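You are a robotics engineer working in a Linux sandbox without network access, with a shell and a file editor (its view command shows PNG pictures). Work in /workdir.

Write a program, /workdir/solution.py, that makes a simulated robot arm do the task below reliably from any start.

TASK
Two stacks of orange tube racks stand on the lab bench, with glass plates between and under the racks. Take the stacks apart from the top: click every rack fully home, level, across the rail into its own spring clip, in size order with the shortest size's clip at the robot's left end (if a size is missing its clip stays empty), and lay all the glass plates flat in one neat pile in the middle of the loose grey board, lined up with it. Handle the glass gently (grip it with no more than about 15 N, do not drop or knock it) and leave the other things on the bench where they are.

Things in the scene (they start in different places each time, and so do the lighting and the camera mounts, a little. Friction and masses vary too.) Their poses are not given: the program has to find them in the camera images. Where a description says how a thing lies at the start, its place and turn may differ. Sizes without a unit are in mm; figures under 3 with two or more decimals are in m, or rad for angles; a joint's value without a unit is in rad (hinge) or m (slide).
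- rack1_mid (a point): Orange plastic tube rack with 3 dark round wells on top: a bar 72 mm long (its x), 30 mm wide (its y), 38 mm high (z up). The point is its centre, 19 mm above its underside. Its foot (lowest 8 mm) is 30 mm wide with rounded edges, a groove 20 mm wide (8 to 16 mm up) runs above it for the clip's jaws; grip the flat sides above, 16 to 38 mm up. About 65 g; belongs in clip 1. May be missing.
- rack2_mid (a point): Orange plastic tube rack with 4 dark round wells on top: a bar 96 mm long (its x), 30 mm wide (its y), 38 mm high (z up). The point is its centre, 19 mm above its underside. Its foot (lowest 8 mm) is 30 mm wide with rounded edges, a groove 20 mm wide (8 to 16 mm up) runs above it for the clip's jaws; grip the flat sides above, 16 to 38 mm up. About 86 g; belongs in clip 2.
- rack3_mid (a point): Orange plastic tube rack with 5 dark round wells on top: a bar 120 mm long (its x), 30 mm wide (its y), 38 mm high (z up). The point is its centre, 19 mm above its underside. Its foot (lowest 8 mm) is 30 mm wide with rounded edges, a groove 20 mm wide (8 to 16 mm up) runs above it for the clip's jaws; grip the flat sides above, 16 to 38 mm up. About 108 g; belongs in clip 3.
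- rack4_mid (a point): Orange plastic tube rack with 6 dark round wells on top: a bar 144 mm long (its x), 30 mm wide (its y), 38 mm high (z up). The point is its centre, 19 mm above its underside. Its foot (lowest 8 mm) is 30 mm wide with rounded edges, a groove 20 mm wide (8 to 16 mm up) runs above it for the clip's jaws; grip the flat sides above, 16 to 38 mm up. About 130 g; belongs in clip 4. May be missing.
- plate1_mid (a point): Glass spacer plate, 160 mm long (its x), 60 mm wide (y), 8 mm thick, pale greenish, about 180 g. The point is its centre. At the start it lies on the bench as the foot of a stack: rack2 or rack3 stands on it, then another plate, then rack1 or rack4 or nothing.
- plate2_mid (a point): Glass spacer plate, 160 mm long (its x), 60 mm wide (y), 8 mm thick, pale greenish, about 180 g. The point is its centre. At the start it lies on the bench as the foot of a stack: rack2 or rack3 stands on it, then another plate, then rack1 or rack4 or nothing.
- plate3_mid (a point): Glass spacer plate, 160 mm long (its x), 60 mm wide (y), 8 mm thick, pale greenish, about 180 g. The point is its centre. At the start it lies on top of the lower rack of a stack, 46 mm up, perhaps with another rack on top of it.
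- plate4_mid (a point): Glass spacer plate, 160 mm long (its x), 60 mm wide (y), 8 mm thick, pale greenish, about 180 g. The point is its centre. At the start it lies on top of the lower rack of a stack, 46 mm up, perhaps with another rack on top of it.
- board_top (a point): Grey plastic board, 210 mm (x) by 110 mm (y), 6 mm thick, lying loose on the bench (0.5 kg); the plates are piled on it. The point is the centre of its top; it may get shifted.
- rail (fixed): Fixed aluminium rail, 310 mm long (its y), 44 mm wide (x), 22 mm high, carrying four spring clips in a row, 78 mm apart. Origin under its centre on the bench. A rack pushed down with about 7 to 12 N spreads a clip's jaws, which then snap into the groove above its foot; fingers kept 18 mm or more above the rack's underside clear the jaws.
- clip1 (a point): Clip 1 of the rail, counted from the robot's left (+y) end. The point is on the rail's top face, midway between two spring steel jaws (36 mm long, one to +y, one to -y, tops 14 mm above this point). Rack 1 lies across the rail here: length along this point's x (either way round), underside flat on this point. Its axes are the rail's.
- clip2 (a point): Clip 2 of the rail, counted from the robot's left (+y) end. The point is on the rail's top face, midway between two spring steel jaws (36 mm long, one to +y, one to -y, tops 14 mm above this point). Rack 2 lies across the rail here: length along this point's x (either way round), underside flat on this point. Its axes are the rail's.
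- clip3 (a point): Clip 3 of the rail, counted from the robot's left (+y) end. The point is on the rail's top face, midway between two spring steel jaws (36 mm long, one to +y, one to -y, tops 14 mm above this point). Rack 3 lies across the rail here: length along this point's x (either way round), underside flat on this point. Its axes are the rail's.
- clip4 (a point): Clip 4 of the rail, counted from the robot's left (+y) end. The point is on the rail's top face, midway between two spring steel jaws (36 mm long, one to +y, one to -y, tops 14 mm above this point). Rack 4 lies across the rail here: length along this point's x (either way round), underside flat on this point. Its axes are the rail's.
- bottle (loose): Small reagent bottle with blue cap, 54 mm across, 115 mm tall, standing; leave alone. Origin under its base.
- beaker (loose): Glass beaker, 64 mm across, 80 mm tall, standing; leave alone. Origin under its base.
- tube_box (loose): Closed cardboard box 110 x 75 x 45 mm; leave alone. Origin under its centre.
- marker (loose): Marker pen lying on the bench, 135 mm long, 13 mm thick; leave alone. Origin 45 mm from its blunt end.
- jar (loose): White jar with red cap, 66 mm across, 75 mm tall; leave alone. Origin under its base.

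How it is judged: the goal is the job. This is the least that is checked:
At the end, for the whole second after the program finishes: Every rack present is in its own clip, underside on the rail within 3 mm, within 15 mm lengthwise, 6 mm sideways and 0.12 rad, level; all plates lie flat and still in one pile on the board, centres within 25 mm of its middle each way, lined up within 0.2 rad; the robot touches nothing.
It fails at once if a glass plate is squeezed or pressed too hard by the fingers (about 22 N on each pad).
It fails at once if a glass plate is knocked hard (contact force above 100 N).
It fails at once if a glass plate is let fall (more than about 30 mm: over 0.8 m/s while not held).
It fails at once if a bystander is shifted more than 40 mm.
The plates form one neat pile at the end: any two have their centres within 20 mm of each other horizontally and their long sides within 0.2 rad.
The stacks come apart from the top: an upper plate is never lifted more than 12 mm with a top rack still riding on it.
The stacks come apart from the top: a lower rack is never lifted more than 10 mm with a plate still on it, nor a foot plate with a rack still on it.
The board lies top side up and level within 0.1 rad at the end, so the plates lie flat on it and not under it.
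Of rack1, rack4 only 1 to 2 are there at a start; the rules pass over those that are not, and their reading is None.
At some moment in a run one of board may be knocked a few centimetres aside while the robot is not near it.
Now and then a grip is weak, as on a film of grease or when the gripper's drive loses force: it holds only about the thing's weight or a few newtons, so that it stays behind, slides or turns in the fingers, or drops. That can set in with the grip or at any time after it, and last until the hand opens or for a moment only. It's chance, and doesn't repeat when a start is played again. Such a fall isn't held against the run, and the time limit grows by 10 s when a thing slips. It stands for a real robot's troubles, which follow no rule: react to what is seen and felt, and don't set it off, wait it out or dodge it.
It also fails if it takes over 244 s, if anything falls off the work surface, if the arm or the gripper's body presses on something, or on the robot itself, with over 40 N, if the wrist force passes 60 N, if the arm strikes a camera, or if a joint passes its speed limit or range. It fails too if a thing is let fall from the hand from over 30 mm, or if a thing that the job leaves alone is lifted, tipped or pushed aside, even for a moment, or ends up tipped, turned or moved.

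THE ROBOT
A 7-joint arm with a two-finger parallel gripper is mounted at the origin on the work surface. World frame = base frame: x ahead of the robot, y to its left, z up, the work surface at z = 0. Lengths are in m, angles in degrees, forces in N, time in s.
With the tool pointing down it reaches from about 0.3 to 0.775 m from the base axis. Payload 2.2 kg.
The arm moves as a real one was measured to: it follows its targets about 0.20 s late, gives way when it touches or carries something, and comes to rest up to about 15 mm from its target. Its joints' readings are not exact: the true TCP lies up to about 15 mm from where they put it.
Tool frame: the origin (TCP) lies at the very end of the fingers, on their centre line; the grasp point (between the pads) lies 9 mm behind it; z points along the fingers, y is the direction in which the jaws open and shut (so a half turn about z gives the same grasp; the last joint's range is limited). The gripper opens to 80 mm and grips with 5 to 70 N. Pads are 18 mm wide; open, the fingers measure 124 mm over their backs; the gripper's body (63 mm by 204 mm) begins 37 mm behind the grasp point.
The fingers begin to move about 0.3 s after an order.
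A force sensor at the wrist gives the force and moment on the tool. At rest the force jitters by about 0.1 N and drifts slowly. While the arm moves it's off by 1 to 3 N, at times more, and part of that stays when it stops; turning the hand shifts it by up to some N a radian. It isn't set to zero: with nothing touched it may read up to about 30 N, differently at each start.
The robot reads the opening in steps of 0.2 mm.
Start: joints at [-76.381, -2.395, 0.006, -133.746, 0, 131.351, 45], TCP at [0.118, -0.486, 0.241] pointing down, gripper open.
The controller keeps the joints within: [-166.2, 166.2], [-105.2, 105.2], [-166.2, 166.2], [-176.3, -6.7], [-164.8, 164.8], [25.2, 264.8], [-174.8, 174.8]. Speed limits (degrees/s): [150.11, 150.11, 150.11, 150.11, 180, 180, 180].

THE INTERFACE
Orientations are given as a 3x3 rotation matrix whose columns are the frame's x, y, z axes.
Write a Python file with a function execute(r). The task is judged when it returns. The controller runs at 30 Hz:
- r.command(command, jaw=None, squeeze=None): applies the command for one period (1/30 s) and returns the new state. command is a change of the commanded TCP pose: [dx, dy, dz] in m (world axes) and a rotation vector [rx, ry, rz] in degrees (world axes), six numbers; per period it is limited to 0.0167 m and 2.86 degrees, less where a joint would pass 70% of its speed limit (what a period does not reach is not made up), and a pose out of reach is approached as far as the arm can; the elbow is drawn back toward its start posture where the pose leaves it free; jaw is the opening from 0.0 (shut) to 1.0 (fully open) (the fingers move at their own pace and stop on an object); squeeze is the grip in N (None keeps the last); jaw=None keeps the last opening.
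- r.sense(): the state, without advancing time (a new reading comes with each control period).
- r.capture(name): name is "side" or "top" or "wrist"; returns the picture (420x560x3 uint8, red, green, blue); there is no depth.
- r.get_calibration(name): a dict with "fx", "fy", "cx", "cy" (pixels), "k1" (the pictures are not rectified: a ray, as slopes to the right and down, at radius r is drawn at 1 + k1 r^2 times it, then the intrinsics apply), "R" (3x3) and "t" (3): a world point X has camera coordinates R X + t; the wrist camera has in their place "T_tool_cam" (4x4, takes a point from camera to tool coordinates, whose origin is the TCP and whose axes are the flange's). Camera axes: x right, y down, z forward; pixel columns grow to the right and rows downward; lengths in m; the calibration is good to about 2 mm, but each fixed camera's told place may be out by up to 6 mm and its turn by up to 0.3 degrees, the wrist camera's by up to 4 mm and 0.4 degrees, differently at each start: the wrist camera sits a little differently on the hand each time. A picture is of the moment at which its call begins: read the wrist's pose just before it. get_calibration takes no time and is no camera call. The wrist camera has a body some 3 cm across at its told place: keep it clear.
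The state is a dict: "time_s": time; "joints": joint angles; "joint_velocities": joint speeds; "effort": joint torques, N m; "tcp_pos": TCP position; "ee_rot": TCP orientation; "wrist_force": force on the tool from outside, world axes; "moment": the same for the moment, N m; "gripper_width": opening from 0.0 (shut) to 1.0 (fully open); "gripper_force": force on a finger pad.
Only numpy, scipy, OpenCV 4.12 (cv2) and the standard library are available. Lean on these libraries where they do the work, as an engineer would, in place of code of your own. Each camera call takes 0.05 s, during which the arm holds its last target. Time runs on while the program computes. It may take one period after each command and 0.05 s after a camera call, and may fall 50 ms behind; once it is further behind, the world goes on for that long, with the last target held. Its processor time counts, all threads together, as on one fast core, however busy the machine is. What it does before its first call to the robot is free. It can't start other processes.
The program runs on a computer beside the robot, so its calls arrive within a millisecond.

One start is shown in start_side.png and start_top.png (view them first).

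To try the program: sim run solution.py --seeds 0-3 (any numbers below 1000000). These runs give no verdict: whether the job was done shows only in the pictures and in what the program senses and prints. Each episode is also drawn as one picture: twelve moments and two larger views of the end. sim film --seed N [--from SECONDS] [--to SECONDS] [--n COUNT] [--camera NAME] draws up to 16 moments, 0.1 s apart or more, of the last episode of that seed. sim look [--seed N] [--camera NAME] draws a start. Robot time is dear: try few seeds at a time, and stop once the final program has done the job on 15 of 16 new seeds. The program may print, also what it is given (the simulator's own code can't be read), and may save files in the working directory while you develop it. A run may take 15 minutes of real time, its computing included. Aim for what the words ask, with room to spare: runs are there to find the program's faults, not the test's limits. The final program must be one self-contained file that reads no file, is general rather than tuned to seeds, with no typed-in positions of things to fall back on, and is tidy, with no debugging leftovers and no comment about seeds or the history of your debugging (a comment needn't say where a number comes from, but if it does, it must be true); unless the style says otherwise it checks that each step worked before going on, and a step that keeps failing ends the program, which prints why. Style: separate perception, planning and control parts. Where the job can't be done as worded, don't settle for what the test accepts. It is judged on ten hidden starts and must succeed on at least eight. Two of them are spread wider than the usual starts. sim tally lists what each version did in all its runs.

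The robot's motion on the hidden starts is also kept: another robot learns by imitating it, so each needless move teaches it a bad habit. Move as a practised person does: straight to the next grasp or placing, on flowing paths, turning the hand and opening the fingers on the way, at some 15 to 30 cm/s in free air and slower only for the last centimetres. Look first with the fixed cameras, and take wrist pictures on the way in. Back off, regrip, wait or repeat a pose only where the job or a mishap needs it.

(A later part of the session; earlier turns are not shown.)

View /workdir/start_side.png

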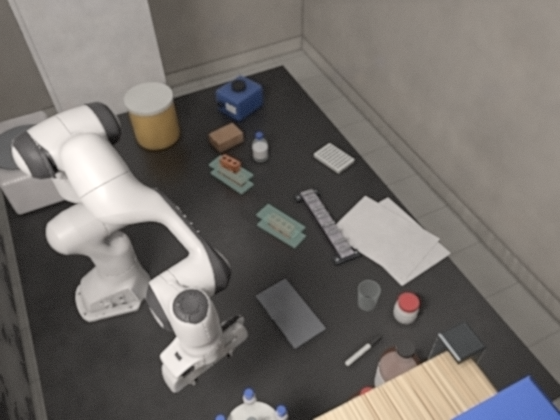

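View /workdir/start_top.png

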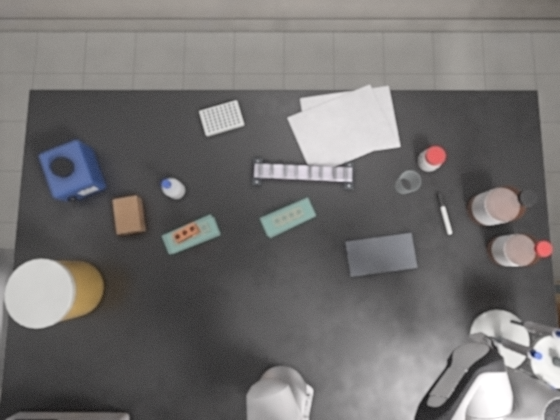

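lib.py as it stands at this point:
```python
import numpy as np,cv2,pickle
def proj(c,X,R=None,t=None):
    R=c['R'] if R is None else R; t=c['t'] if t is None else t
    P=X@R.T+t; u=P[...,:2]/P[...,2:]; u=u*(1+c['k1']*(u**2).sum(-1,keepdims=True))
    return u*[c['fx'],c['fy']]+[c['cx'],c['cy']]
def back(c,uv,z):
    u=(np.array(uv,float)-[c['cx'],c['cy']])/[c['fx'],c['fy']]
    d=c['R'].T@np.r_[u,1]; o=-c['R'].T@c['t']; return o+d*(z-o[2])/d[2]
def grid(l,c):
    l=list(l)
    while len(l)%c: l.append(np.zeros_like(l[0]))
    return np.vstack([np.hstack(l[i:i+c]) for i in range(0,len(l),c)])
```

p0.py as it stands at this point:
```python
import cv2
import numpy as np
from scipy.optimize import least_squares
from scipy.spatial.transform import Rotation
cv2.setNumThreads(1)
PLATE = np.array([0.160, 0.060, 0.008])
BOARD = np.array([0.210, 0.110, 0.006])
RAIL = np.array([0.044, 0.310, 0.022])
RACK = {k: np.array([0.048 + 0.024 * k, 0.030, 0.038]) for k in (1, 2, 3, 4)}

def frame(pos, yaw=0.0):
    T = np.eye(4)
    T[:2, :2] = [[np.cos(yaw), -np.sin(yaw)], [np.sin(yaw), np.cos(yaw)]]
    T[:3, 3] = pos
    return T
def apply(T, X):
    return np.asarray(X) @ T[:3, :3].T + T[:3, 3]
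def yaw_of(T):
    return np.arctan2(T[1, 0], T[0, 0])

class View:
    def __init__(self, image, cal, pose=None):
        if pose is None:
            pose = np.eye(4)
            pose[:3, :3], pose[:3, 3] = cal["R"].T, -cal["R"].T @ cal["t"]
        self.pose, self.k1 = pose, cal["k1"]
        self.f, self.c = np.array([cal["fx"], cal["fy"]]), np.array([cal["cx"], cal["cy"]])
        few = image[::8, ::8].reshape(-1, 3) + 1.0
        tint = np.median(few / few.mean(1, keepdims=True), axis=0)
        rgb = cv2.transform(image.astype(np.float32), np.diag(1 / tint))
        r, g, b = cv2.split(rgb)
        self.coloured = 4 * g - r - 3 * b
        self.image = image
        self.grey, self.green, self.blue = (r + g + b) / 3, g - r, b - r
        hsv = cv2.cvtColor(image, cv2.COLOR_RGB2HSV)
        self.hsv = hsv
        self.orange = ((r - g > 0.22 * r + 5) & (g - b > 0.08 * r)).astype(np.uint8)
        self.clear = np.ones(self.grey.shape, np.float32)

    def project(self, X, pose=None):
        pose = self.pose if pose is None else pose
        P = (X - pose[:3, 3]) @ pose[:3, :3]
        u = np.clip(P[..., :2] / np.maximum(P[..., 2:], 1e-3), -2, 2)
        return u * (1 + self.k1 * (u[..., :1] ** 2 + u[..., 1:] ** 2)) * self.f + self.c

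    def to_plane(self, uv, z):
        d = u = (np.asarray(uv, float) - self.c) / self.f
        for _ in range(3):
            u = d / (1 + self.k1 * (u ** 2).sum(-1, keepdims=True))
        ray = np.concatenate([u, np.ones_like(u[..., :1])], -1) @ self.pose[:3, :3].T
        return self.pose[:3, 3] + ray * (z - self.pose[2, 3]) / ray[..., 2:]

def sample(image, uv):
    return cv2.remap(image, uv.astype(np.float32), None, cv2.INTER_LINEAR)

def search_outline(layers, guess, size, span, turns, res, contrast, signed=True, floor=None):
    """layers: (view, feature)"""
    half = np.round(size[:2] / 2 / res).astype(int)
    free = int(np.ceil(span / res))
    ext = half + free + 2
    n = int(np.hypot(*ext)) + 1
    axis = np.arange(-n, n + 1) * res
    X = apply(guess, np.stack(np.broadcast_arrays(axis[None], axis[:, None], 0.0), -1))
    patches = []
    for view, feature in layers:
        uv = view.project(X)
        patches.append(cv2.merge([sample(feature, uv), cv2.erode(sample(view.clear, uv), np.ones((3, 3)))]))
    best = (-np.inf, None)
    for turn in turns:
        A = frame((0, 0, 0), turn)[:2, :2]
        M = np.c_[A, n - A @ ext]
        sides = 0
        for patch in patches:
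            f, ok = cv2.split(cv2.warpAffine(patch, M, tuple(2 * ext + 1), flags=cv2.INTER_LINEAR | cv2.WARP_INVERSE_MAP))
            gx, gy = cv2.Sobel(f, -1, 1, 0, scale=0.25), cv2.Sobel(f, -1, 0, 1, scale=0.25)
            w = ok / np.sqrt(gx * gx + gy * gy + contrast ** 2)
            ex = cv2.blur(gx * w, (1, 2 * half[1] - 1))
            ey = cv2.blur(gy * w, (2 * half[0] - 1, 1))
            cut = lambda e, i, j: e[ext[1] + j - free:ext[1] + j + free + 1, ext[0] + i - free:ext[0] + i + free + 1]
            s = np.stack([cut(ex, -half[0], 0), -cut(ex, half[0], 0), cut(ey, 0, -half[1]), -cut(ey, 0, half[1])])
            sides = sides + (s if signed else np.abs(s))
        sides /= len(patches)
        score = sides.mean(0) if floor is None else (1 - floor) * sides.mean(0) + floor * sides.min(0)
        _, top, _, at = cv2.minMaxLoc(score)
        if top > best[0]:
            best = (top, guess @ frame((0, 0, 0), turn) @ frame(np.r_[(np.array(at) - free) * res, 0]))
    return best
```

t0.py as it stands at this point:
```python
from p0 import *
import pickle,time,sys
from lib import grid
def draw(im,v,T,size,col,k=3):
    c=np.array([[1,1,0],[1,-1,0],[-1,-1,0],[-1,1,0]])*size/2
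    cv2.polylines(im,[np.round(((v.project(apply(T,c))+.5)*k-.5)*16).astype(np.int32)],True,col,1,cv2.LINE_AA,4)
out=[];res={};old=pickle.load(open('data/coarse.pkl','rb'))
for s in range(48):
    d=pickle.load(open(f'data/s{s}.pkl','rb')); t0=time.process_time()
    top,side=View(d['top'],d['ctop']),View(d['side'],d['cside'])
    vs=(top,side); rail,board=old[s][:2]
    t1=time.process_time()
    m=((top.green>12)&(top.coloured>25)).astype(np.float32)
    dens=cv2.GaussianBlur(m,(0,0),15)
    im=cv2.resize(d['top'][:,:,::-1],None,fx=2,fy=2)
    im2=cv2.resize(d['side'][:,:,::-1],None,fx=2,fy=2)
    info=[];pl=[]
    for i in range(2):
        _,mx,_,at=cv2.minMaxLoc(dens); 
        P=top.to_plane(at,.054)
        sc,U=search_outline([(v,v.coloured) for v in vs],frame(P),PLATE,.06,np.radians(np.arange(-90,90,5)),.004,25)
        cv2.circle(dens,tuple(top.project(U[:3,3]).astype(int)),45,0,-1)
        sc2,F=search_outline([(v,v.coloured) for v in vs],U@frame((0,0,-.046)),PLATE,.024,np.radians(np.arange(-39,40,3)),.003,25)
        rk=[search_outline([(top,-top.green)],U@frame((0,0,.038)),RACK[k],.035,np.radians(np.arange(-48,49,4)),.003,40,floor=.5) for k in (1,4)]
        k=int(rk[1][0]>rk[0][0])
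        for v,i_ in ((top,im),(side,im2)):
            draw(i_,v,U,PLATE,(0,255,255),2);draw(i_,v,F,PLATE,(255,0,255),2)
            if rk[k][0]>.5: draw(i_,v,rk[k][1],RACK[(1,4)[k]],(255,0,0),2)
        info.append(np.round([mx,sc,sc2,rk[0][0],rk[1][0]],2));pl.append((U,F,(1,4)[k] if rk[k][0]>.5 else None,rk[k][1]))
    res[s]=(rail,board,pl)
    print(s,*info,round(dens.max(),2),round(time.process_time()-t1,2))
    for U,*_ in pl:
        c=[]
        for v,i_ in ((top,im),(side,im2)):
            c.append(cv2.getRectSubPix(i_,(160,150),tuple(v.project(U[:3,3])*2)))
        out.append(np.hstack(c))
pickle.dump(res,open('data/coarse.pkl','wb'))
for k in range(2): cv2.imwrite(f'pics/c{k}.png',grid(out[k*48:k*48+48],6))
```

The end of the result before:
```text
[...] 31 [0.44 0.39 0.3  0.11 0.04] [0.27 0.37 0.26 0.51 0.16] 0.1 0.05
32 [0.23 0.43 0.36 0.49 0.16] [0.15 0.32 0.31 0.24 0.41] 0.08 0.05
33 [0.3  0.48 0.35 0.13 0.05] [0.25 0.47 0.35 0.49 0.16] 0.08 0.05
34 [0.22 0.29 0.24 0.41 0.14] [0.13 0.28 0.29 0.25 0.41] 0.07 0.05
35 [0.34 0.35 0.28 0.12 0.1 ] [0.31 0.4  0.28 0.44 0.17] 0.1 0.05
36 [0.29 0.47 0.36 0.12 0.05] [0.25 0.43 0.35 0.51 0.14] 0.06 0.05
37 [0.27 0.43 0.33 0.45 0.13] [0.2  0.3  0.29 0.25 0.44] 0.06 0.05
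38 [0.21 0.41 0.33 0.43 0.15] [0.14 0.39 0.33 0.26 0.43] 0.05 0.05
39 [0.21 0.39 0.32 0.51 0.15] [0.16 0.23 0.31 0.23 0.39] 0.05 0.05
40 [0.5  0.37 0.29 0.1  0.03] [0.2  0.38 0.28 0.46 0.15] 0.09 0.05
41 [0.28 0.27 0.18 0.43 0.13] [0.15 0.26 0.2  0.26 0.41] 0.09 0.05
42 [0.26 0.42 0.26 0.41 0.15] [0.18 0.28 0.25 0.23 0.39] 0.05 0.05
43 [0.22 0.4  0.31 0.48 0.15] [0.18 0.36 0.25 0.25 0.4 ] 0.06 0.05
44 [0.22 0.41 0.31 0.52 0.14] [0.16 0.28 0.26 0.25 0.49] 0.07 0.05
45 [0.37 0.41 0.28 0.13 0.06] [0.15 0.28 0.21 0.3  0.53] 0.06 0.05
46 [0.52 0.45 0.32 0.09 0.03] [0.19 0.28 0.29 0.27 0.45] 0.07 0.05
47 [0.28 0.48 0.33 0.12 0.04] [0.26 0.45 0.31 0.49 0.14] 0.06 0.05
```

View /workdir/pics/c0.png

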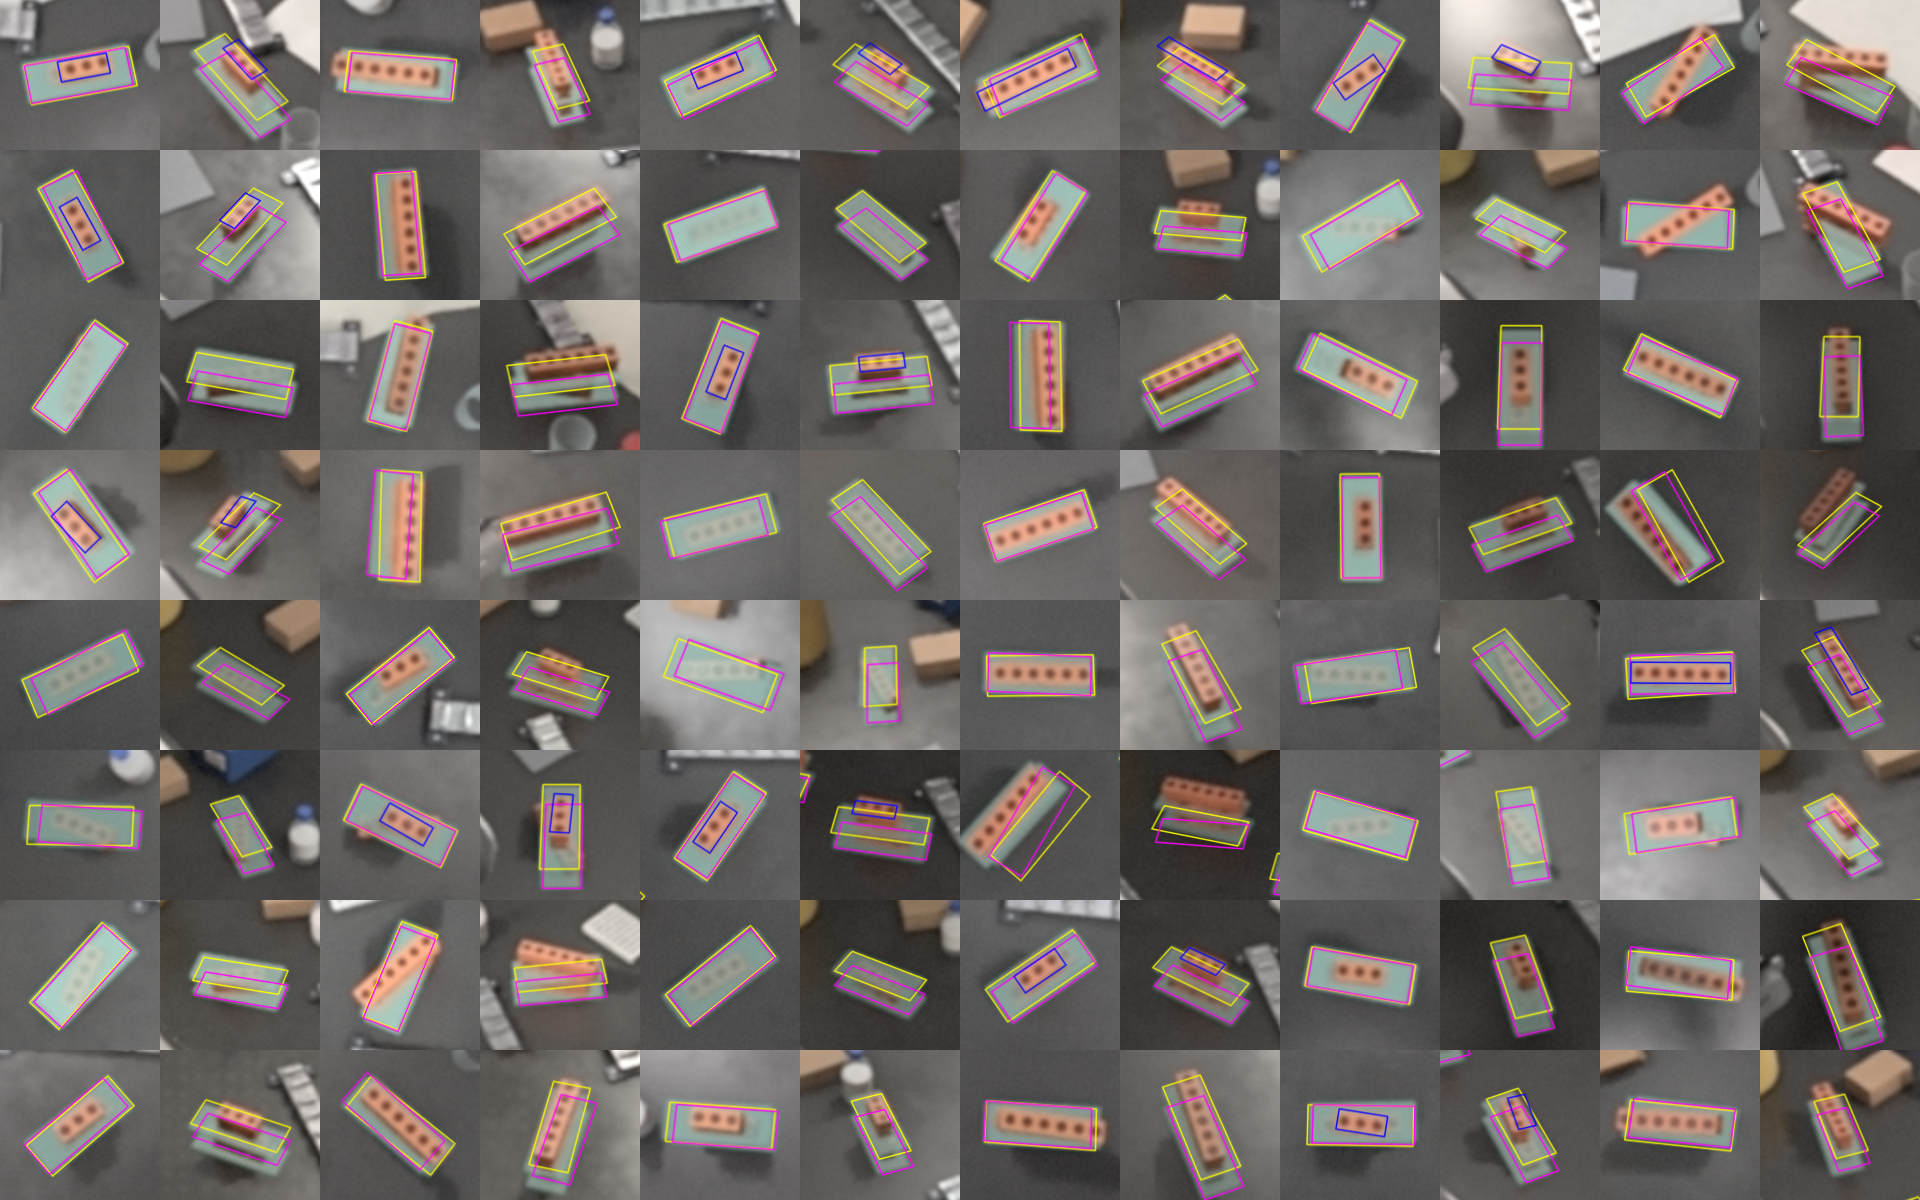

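```bash
cd /workdir; python3 - <<'E'
s=open('p0.py').read()
s=s.replace("signed=True, floor=None):","signed=True, floor=None, fill=0):")
s=s.replace("            sides = sides + (s if signed else np.abs(s))\n","""            sides = sides + (s if signed else np.abs(s))
            if fill:
                sides = sides + 0.5 * cut(cv2.blur(np.clip(f / fill, 0, 1), tuple(2 * half - 1)), 0, 0)
""")
s+='''
def search_cylinder(views, radius, height, res=0.004):
    xs, ys = np.arange(0.2, 0.9, res), np.arange(-0.7, 0.7, res)
    n = int(radius / res) + 2
    kx, ky = np.meshgrid(np.arange(-n, n + 1), np.arange(-n, n + 1))
    rho = np.hypot(kx, ky)
    ring = np.exp(-0.5 * ((rho - radius / res) / 0.6) ** 2)
    ring /= ring.sum()
    a = 2 * np.arctan2(ky, kx)
    score = 0
    for view in views:
        for z in (0.0, height):
            f = sample(cv2.GaussianBlur(view.grey,(0,0),.6), view.project(np.stack(np.broadcast_arrays(xs[None], ys[:, None], z), -1)))
            gx, gy = cv2.Sobel(f, -1, 1, 0, scale=0.25), cv2.Sobel(f, -1, 0, 1, scale=0.25)
            w = 1 / (gx * gx + gy * gy + 5 ** 2)
            score = score + cv2.filter2D((gx * gx - gy * gy) * w, -1, ring * np.cos(a)) + cv2.filter2D(2 * gx * gy * w, -1, ring * np.sin(a))
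    found = []
    for _ in range(4):
        _, top, _, at = cv2.minMaxLoc(score)
        found.append((top / 4, xs[at[0]], ys[at[1]]))
        cv2.circle(score, at, int(1.7 * radius / res), 0, -1)
    return found
'''
open('p0.py','w').write(s)
s=open('t0.py').read()
s=s.replace(".004,25)",".004,25,fill=40)").replace(".003,25)",".003,25,fill=40)").replace("rk[k][0]>.5","rk[k][0]>.21")
open('t0.py','w').write(s)
E
python3 t0.py >/dev/null
cat > t1.py <<'E'
from p0 import *
import pickle,time
from lib import grid
old=pickle.load(open('data/coarse.pkl','rb'));out=[]
np.set_printoptions(suppress=True,linewidth=200)
def cap(top,mask,z,area):
    n,lab,st,ce=cv2.connectedComponentsWithStats(mask.astype(np.uint8))
    c=[(abs(np.log(st[i,4]/area)),top.to_plane(ce[i],z),st[i,4]) for i in range(1,n)]
    c=[k for k in c if np.hypot(*k[1][:2])<.92]
    return min(c,key=lambda k:k[0])[1:]
def gap(T,p,r):
    q=np.abs(apply(np.linalg.inv(T),np.r_[p[:2],0])[:2])-[.0315,.102]
    return (np.hypot(*np.maximum(q,0))+min(q.max(),0)-r)*1e3
for s in range(48):
    d=pickle.load(open(f'data/s{s}.pkl','rb')); t0=time.process_time()
    top,side=View(d['top'],d['ctop']),View(d['side'],d['cside'])
    rail,board,pl=old[s]
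    f=search_cylinder((top,side),.032,.078)
    r,g,b=cv2.split(d['top'].astype(np.float32))
    bot,a1=cap(top,(top.blue>35),.115,70); jar,a2=cap(top,(r-g>55)&(g-b<15),.075,400)
    bk=[k for k in f if np.hypot(k[1]-jar[0],k[2]-jar[1])>.05 and np.hypot(k[1]-bot[0],k[2]-bot[1])>.05]
    im=d['top'][:,:,::-1].copy()
    for p,c in ((bot,(255,0,0)),(jar,(0,0,255)),(np.r_[bk[0][1:],.08],(0,255,0))): cv2.circle(im,tuple(top.project(p).round().astype(int)),12,c,1)
    out.append(im[100:300,110:480])
    obs=[(bot,.027),(jar,.033),(np.array(bk[0][1:]),.032)]
    clips=[rail@frame((0,.117-.078*k,0)) for k in range(4)]
    def rg(T): return [round(min(gap(T,apply(c,(x,0,0)),.015) for x in np.linspace(-1,1,9)*(RACK[k+1][0]/2-.015))) for k,c in enumerate(clips)]
    m=lambda T:[round(gap(T,*o)) for o in obs]
    sh=lambda l:[x if x<25 else '.' for x in l]
    print(s,a1,a2,np.round([k[0] for k in bk[:2]],2),'foot',sh(m(pl[0][1])),sh(m(pl[1][1])),'board',sh(m(board)),'clip',sh(m(clips[0])),sh(m(clips[3])),'racks: foot',sh(rg(pl[0][1])),sh(rg(pl[1][1])),'board',sh(rg(board)),np.round([np.hypot(*p[0][:2,3]) for p in pl]+[np.hypot(*clips[0][:2,3]),np.hypot(*clips[3][:2,3])],2))
cv2.imwrite('pics/a.png',grid(out,5))
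E
python3 t1.py | tr -d "',"
```

View /workdir/pics/a.png

```text
0 78 322 [0.52 0.35] foot [. . .] [4 . .] board [. . .] clip [. . .] [. . .] racks: foot [. . . .] [. . . .] board [. 0 -18 .] [0.6  0.6  0.68 0.65]
1 57 307 [0.51 0.36] foot [. . .] [. . .] board [. . .] clip [. . .] [. . .] racks: foot [. 23 -30 .] [. . . .] board [. . . .] [0.57 0.54 0.72 0.7 ]
2 71 287 [0.38 0.34] foot [. . .] [. . .] board [. . .] clip [. . .] [. . .] racks: foot [. . . 22] [. . . .] board [. . . .] [0.43 0.71 0.62 0.58]
3 66 284 [0.41 0.37] foot [. . .] [. . .] board [. . .] clip [. . .] [. . .] racks: foot [. . . .] [. . . .] board [. . . .] [0.48 0.55 0.66 0.67]
4 84 288 [0.54 0.46] foot [. . .] [. . .] board [. . .] clip [. . .] [. . 16] racks: foot [5 . . .] [. . . .] board [. . . .] [0.46 0.56 0.6  0.62]
5 82 306 [0.5  0.31] foot [. . .] [. . .] board [. . .] clip [. . .] [. . .] racks: foot [. . . .] [. . . .] board [. . . -33] [0.5  0.57 0.61 0.57]
6 70 294 [0.44 0.43] foot [. . .] [. . -16] board [. . .] clip [. . .] [. . .] racks: foot [. . . .] [. . . -7] board [. . . .] [0.43 0.67 0.7  0.7 ]
7 81 324 [0.38 0.29] foot [. . .] [. . .] board [. . .] clip [. . .] [. . .] racks: foot [. . . .] [. . . .] board [. . . .] [0.47 0.56 0.64 0.62]
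8 75 310 [0.54 0.4 ] foot [. . .] [. . .] board [-17 . .] clip [. . .] [. . 22] racks: foot [. . . .] [. . . .] board [. . . .] [0.51 0.45 0.67 0.69]
9 69 277 [0.41 0.26] foot [. . .] [. . .] board [. . .] clip [. . .] [. . .] racks: foot [. . . .] [. . . .] board [. . . .] [0.47 0.47 0.63 0.65]
10 79 304 [0.35 0.33] foot [. . .] [. . .] board [. . .] clip [. . .] [. . -19] racks: foot [. . . .] [. . . .] board [. . . .] [0.54 0.44 0.67 0.7 ]
11 76 285 [0.49 0.44] foot [. . .] [. . .] board [. . .] clip [. . .] [. . .] racks: foot [. . . .] [. . . .] board [. . . .] [0.53 0.46 0.7  0.7 ]
12 73 234 [0.35 0.34] foot [. . .] [. . .] board [. . .] clip [. . .] [. . .] racks: foot [. . . .] [-12 . . .] board [. . . .] [0.5  0.6  0.53 0.54]
13 63 292 [0.47 0.29] foot [. . .] [. . .] board [. . .] clip [. . .] [. . .] racks: foot [. . . .] [. . . .] board [. . . .] [0.58 0.47 0.68 0.65]
14 74 297 [0.38 0.31] foot [. . .] [. . .] board [. . .] clip [. . .] [. . .] racks: foot [. . . .] [. . . .] board [. . . .] [0.55 0.43 0.63 0.69]
15 76 198 [0.42 0.41] foot [. . 17] [. . .] board [. . .] clip [. . .] [. . .] racks: foot [. . . .] [. . . .] board [. . . .] [0.69 0.43 0.68 0.65]
16 70 300 [0.43 0.37] foot [. . .] [. . .] board [. . .] clip [. . .] [. . .] racks: foot [23 . . .] [. . . .] board [. . . .] [0.55 0.47 0.69 0.69]
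17 74 322 [0.52 0.41] foot [. . .] [. . .] board [. . .] clip [. . .] [. . -12] racks: foot [. . . .] [. . . .] board [. . . .] [0.42 0.48 0.66 0.69]
18 93 275 [0.51 0.46] foot [. . .] [. . .] board [. . .] clip [. . .] [. . .] racks: foot [. . . .] [. . . .] board [. . . .] [0.48 0.68 0.56 0.52]
19 63 257 [0.27 0.26] foot [. . .] [. . .] board [. . .] clip [. . .] [. . .] racks: foot [. . . .] [1 . . .] board [. . . .] [0.53 0.58 0.72 0.69]
20 71 281 [0.47 0.47] foot [. . .] [. . .] board [. . .] clip [. . .] [. . .] racks: foot [. . 21 .] [. . . .] board [. . . .] [0.48 0.49 0.66 0.69]
21 71 282 [0.33 0.31] foot [. . .] [. . .] board [. . .] clip [. . .] [. . .] racks: foot [. 22 . .] [. . . .] board [. . . .] [0.54 0.52 0.71 0.67]
22 81 305 [0.37 0.34] foot [. . -3] [. . .] board [. . .] clip [. . 20] [. . .] racks: foot [. . . .] [. . . .] board [. . . .] [0.64 0.53 0.66 0.69]
23 71 241 [0.32 0.27] foot [. . .] [. . .] board [. . .] clip [. . .] [. . .] racks: foot [. . . .] [. . . .] board [. . . .] [0.44 0.54 0.7  0.71]
24 68 279 [0.43 0.41] foot [. . .] [. . .] board [. . .] clip [. . .] [. . .] racks: foot [. . . .] [. . . .] board [. . . -37] [0.54 0.45 0.6  0.57]
25 51 243 [0.36 0.34] foot [. . .] [. . -25] board [17 . .] clip [9 . .] [. . .] racks: foot [. . 16 -29] [. . . .] board [. . . .] [0.51 0.48 0.69 0.65]
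26 65 296 [0.46 0.34] foot [. . .] [. . .] board [. . .] clip [. . .] [. . .] racks: foot [. . . .] [. . . .] board [. . . .] [0.48 0.5  0.62 0.63]
27 71 304 [0.32 0.29] foot [. . .] [. . .] board [. . .] clip [. . .] [. . -17] racks: foot [. . . .] [-19 . . .] board [. . . .] [0.53 0.53 0.65 0.67]
28 77 284 [0.36 0.35] foot [. . .] [. . .] board [. . .] clip [. . .] [. . .] racks: foot [. 18 . .] [. . . .] board [. . . .] [0.43 0.64 0.62 0.56]
29 40 337 [0.49 0.42] foot [. . .] [. . .] board [. . .] clip [. . .] [. . .] racks: foot [-24 . . .] [. . . .] board [. . . .] [0.56 0.54 0.67 0.65]
30 74 295 [0.35 0.34] foot [. . 23] [. . .] board [. . .] clip [-18 . .] [. . .] racks: foot [. . . .] [-22 5 . .] board [. . . -18] [0.6  0.58 0.67 0.65]
31 79 311 [0.37 0.33] foot [. . -8] [. . .] board [. . .] clip [. . .] [. . .] racks: foot [. . . .] [. . . 5] board [. . . .] [0.69 0.43 0.61 0.61]
32 62 327 [0.52 0.38] foot [. . .] [. . .] board [. . .] clip [. . .] [. . .] racks: foot [. . . 8] [. . . .] board [. . . .] [0.47 0.65 0.69 0.64]
33 83 303 [0.53 0.4 ] foot [. . .] [. . .] board [. . .] clip [. . .] [. . .] racks: foot [. . -42 .] [. . . .] board [. . . .] [0.48 0.45 0.61 0.58]
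34 69 251 [0.4  0.32] foot [. . .] [. . .] board [. . .] clip [. . .] [. . .] racks: foot [. . . .] [. . . .] board [6 -18 . .] [0.54 0.45 0.62 0.64]
35 82 292 [0.48 0.38] foot [. . .] [. . .] board [. . .] clip [. . .] [. . 17] racks: foot [. . . .] [. . . .] board [7 17 . .] [0.45 0.49 0.64 0.68]
36 73 288 [0.46 0.41] foot [. . .] [. . .] board [. . .] clip [. . .] [. . .] racks: foot [. . . .] [. . . .] board [. . . .] [0.5  0.53 0.7  0.7 ]
37 80 334 [0.41 0.31] foot [. . .] [. . .] board [. . .] clip [-3 . .] [. . .] racks: foot [. . . .] [. . . .] board [. . . -16] [0.59 0.57 0.61 0.61]
38 75 245 [0.48 0.41] foot [. . -4] [. . .] board [. . .] clip [. . .] [. . .] racks: foot [. . . .] [. . . .] board [. . . .] [0.55 0.45 0.61 0.66]
39 67 220 [0.39 0.36] foot [. . .] [. . .] board [. . .] clip [. . 23] [. . .] racks: foot [. . . .] [. . . .] board [. . . .] [0.42 0.57 0.65 0.61]
40 68 320 [0.37 0.28] foot [. . .] [. . .] board [. . .] clip [. . .] [. . -16] racks: foot [. . . .] [. . . -4] board [. . . .] [0.52 0.55 0.64 0.66]
41 76 316 [0.43 0.34] foot [. . .] [. . .] board [. . .] clip [. . .] [. . .] racks: foot [. . . .] [. . . .] board [. . . .] [0.55 0.46 0.66 0.69]
42 74 273 [0.41 0.29] foot [. . .] [. . .] board [. . .] clip [. . -11] [. . .] racks: foot [. . . .] [. . . .] board [. . . .] [0.63 0.54 0.71 0.69]
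43 88 322 [0.44 0.28] foot [. . .] [. . .] board [. . .] clip [. . .] [. . .] racks: foot [. . . .] [. . . .] board [. 14 . .] [0.56 0.55 0.67 0.67]
44 66 275 [0.44 0.36] foot [. . .] [. . .] board [. . .] clip [. . .] [. . .] racks: foot [. . 15 .] [. . . .] board [. . . .] [0.48 0.65 0.67 0.66]
45 88 307 [0.38 0.37] foot [. . .] [. . .] board [. . .] clip [. . .] [. . .] racks: foot [. . . .] [. -19 15 .] board [. . . 20] [0.64 0.42 0.55 0.59]
46 76 250 [0.48 0.45] foot [. . .] [. . .] board [. . .] clip [. . .] [. . .] racks: foot [. . . .] [. . . .] board [. -20 . .] [0.5  0.46 0.57 0.57]
47 70 293 [0.35 0.35] foot [. . .] [. . 21] board [. . .] clip [. . -59] [. . .] racks: foot [. . . .] [16 . . .] board [. . 20 -41] [0.44 0.67 0.56 0.57]
```

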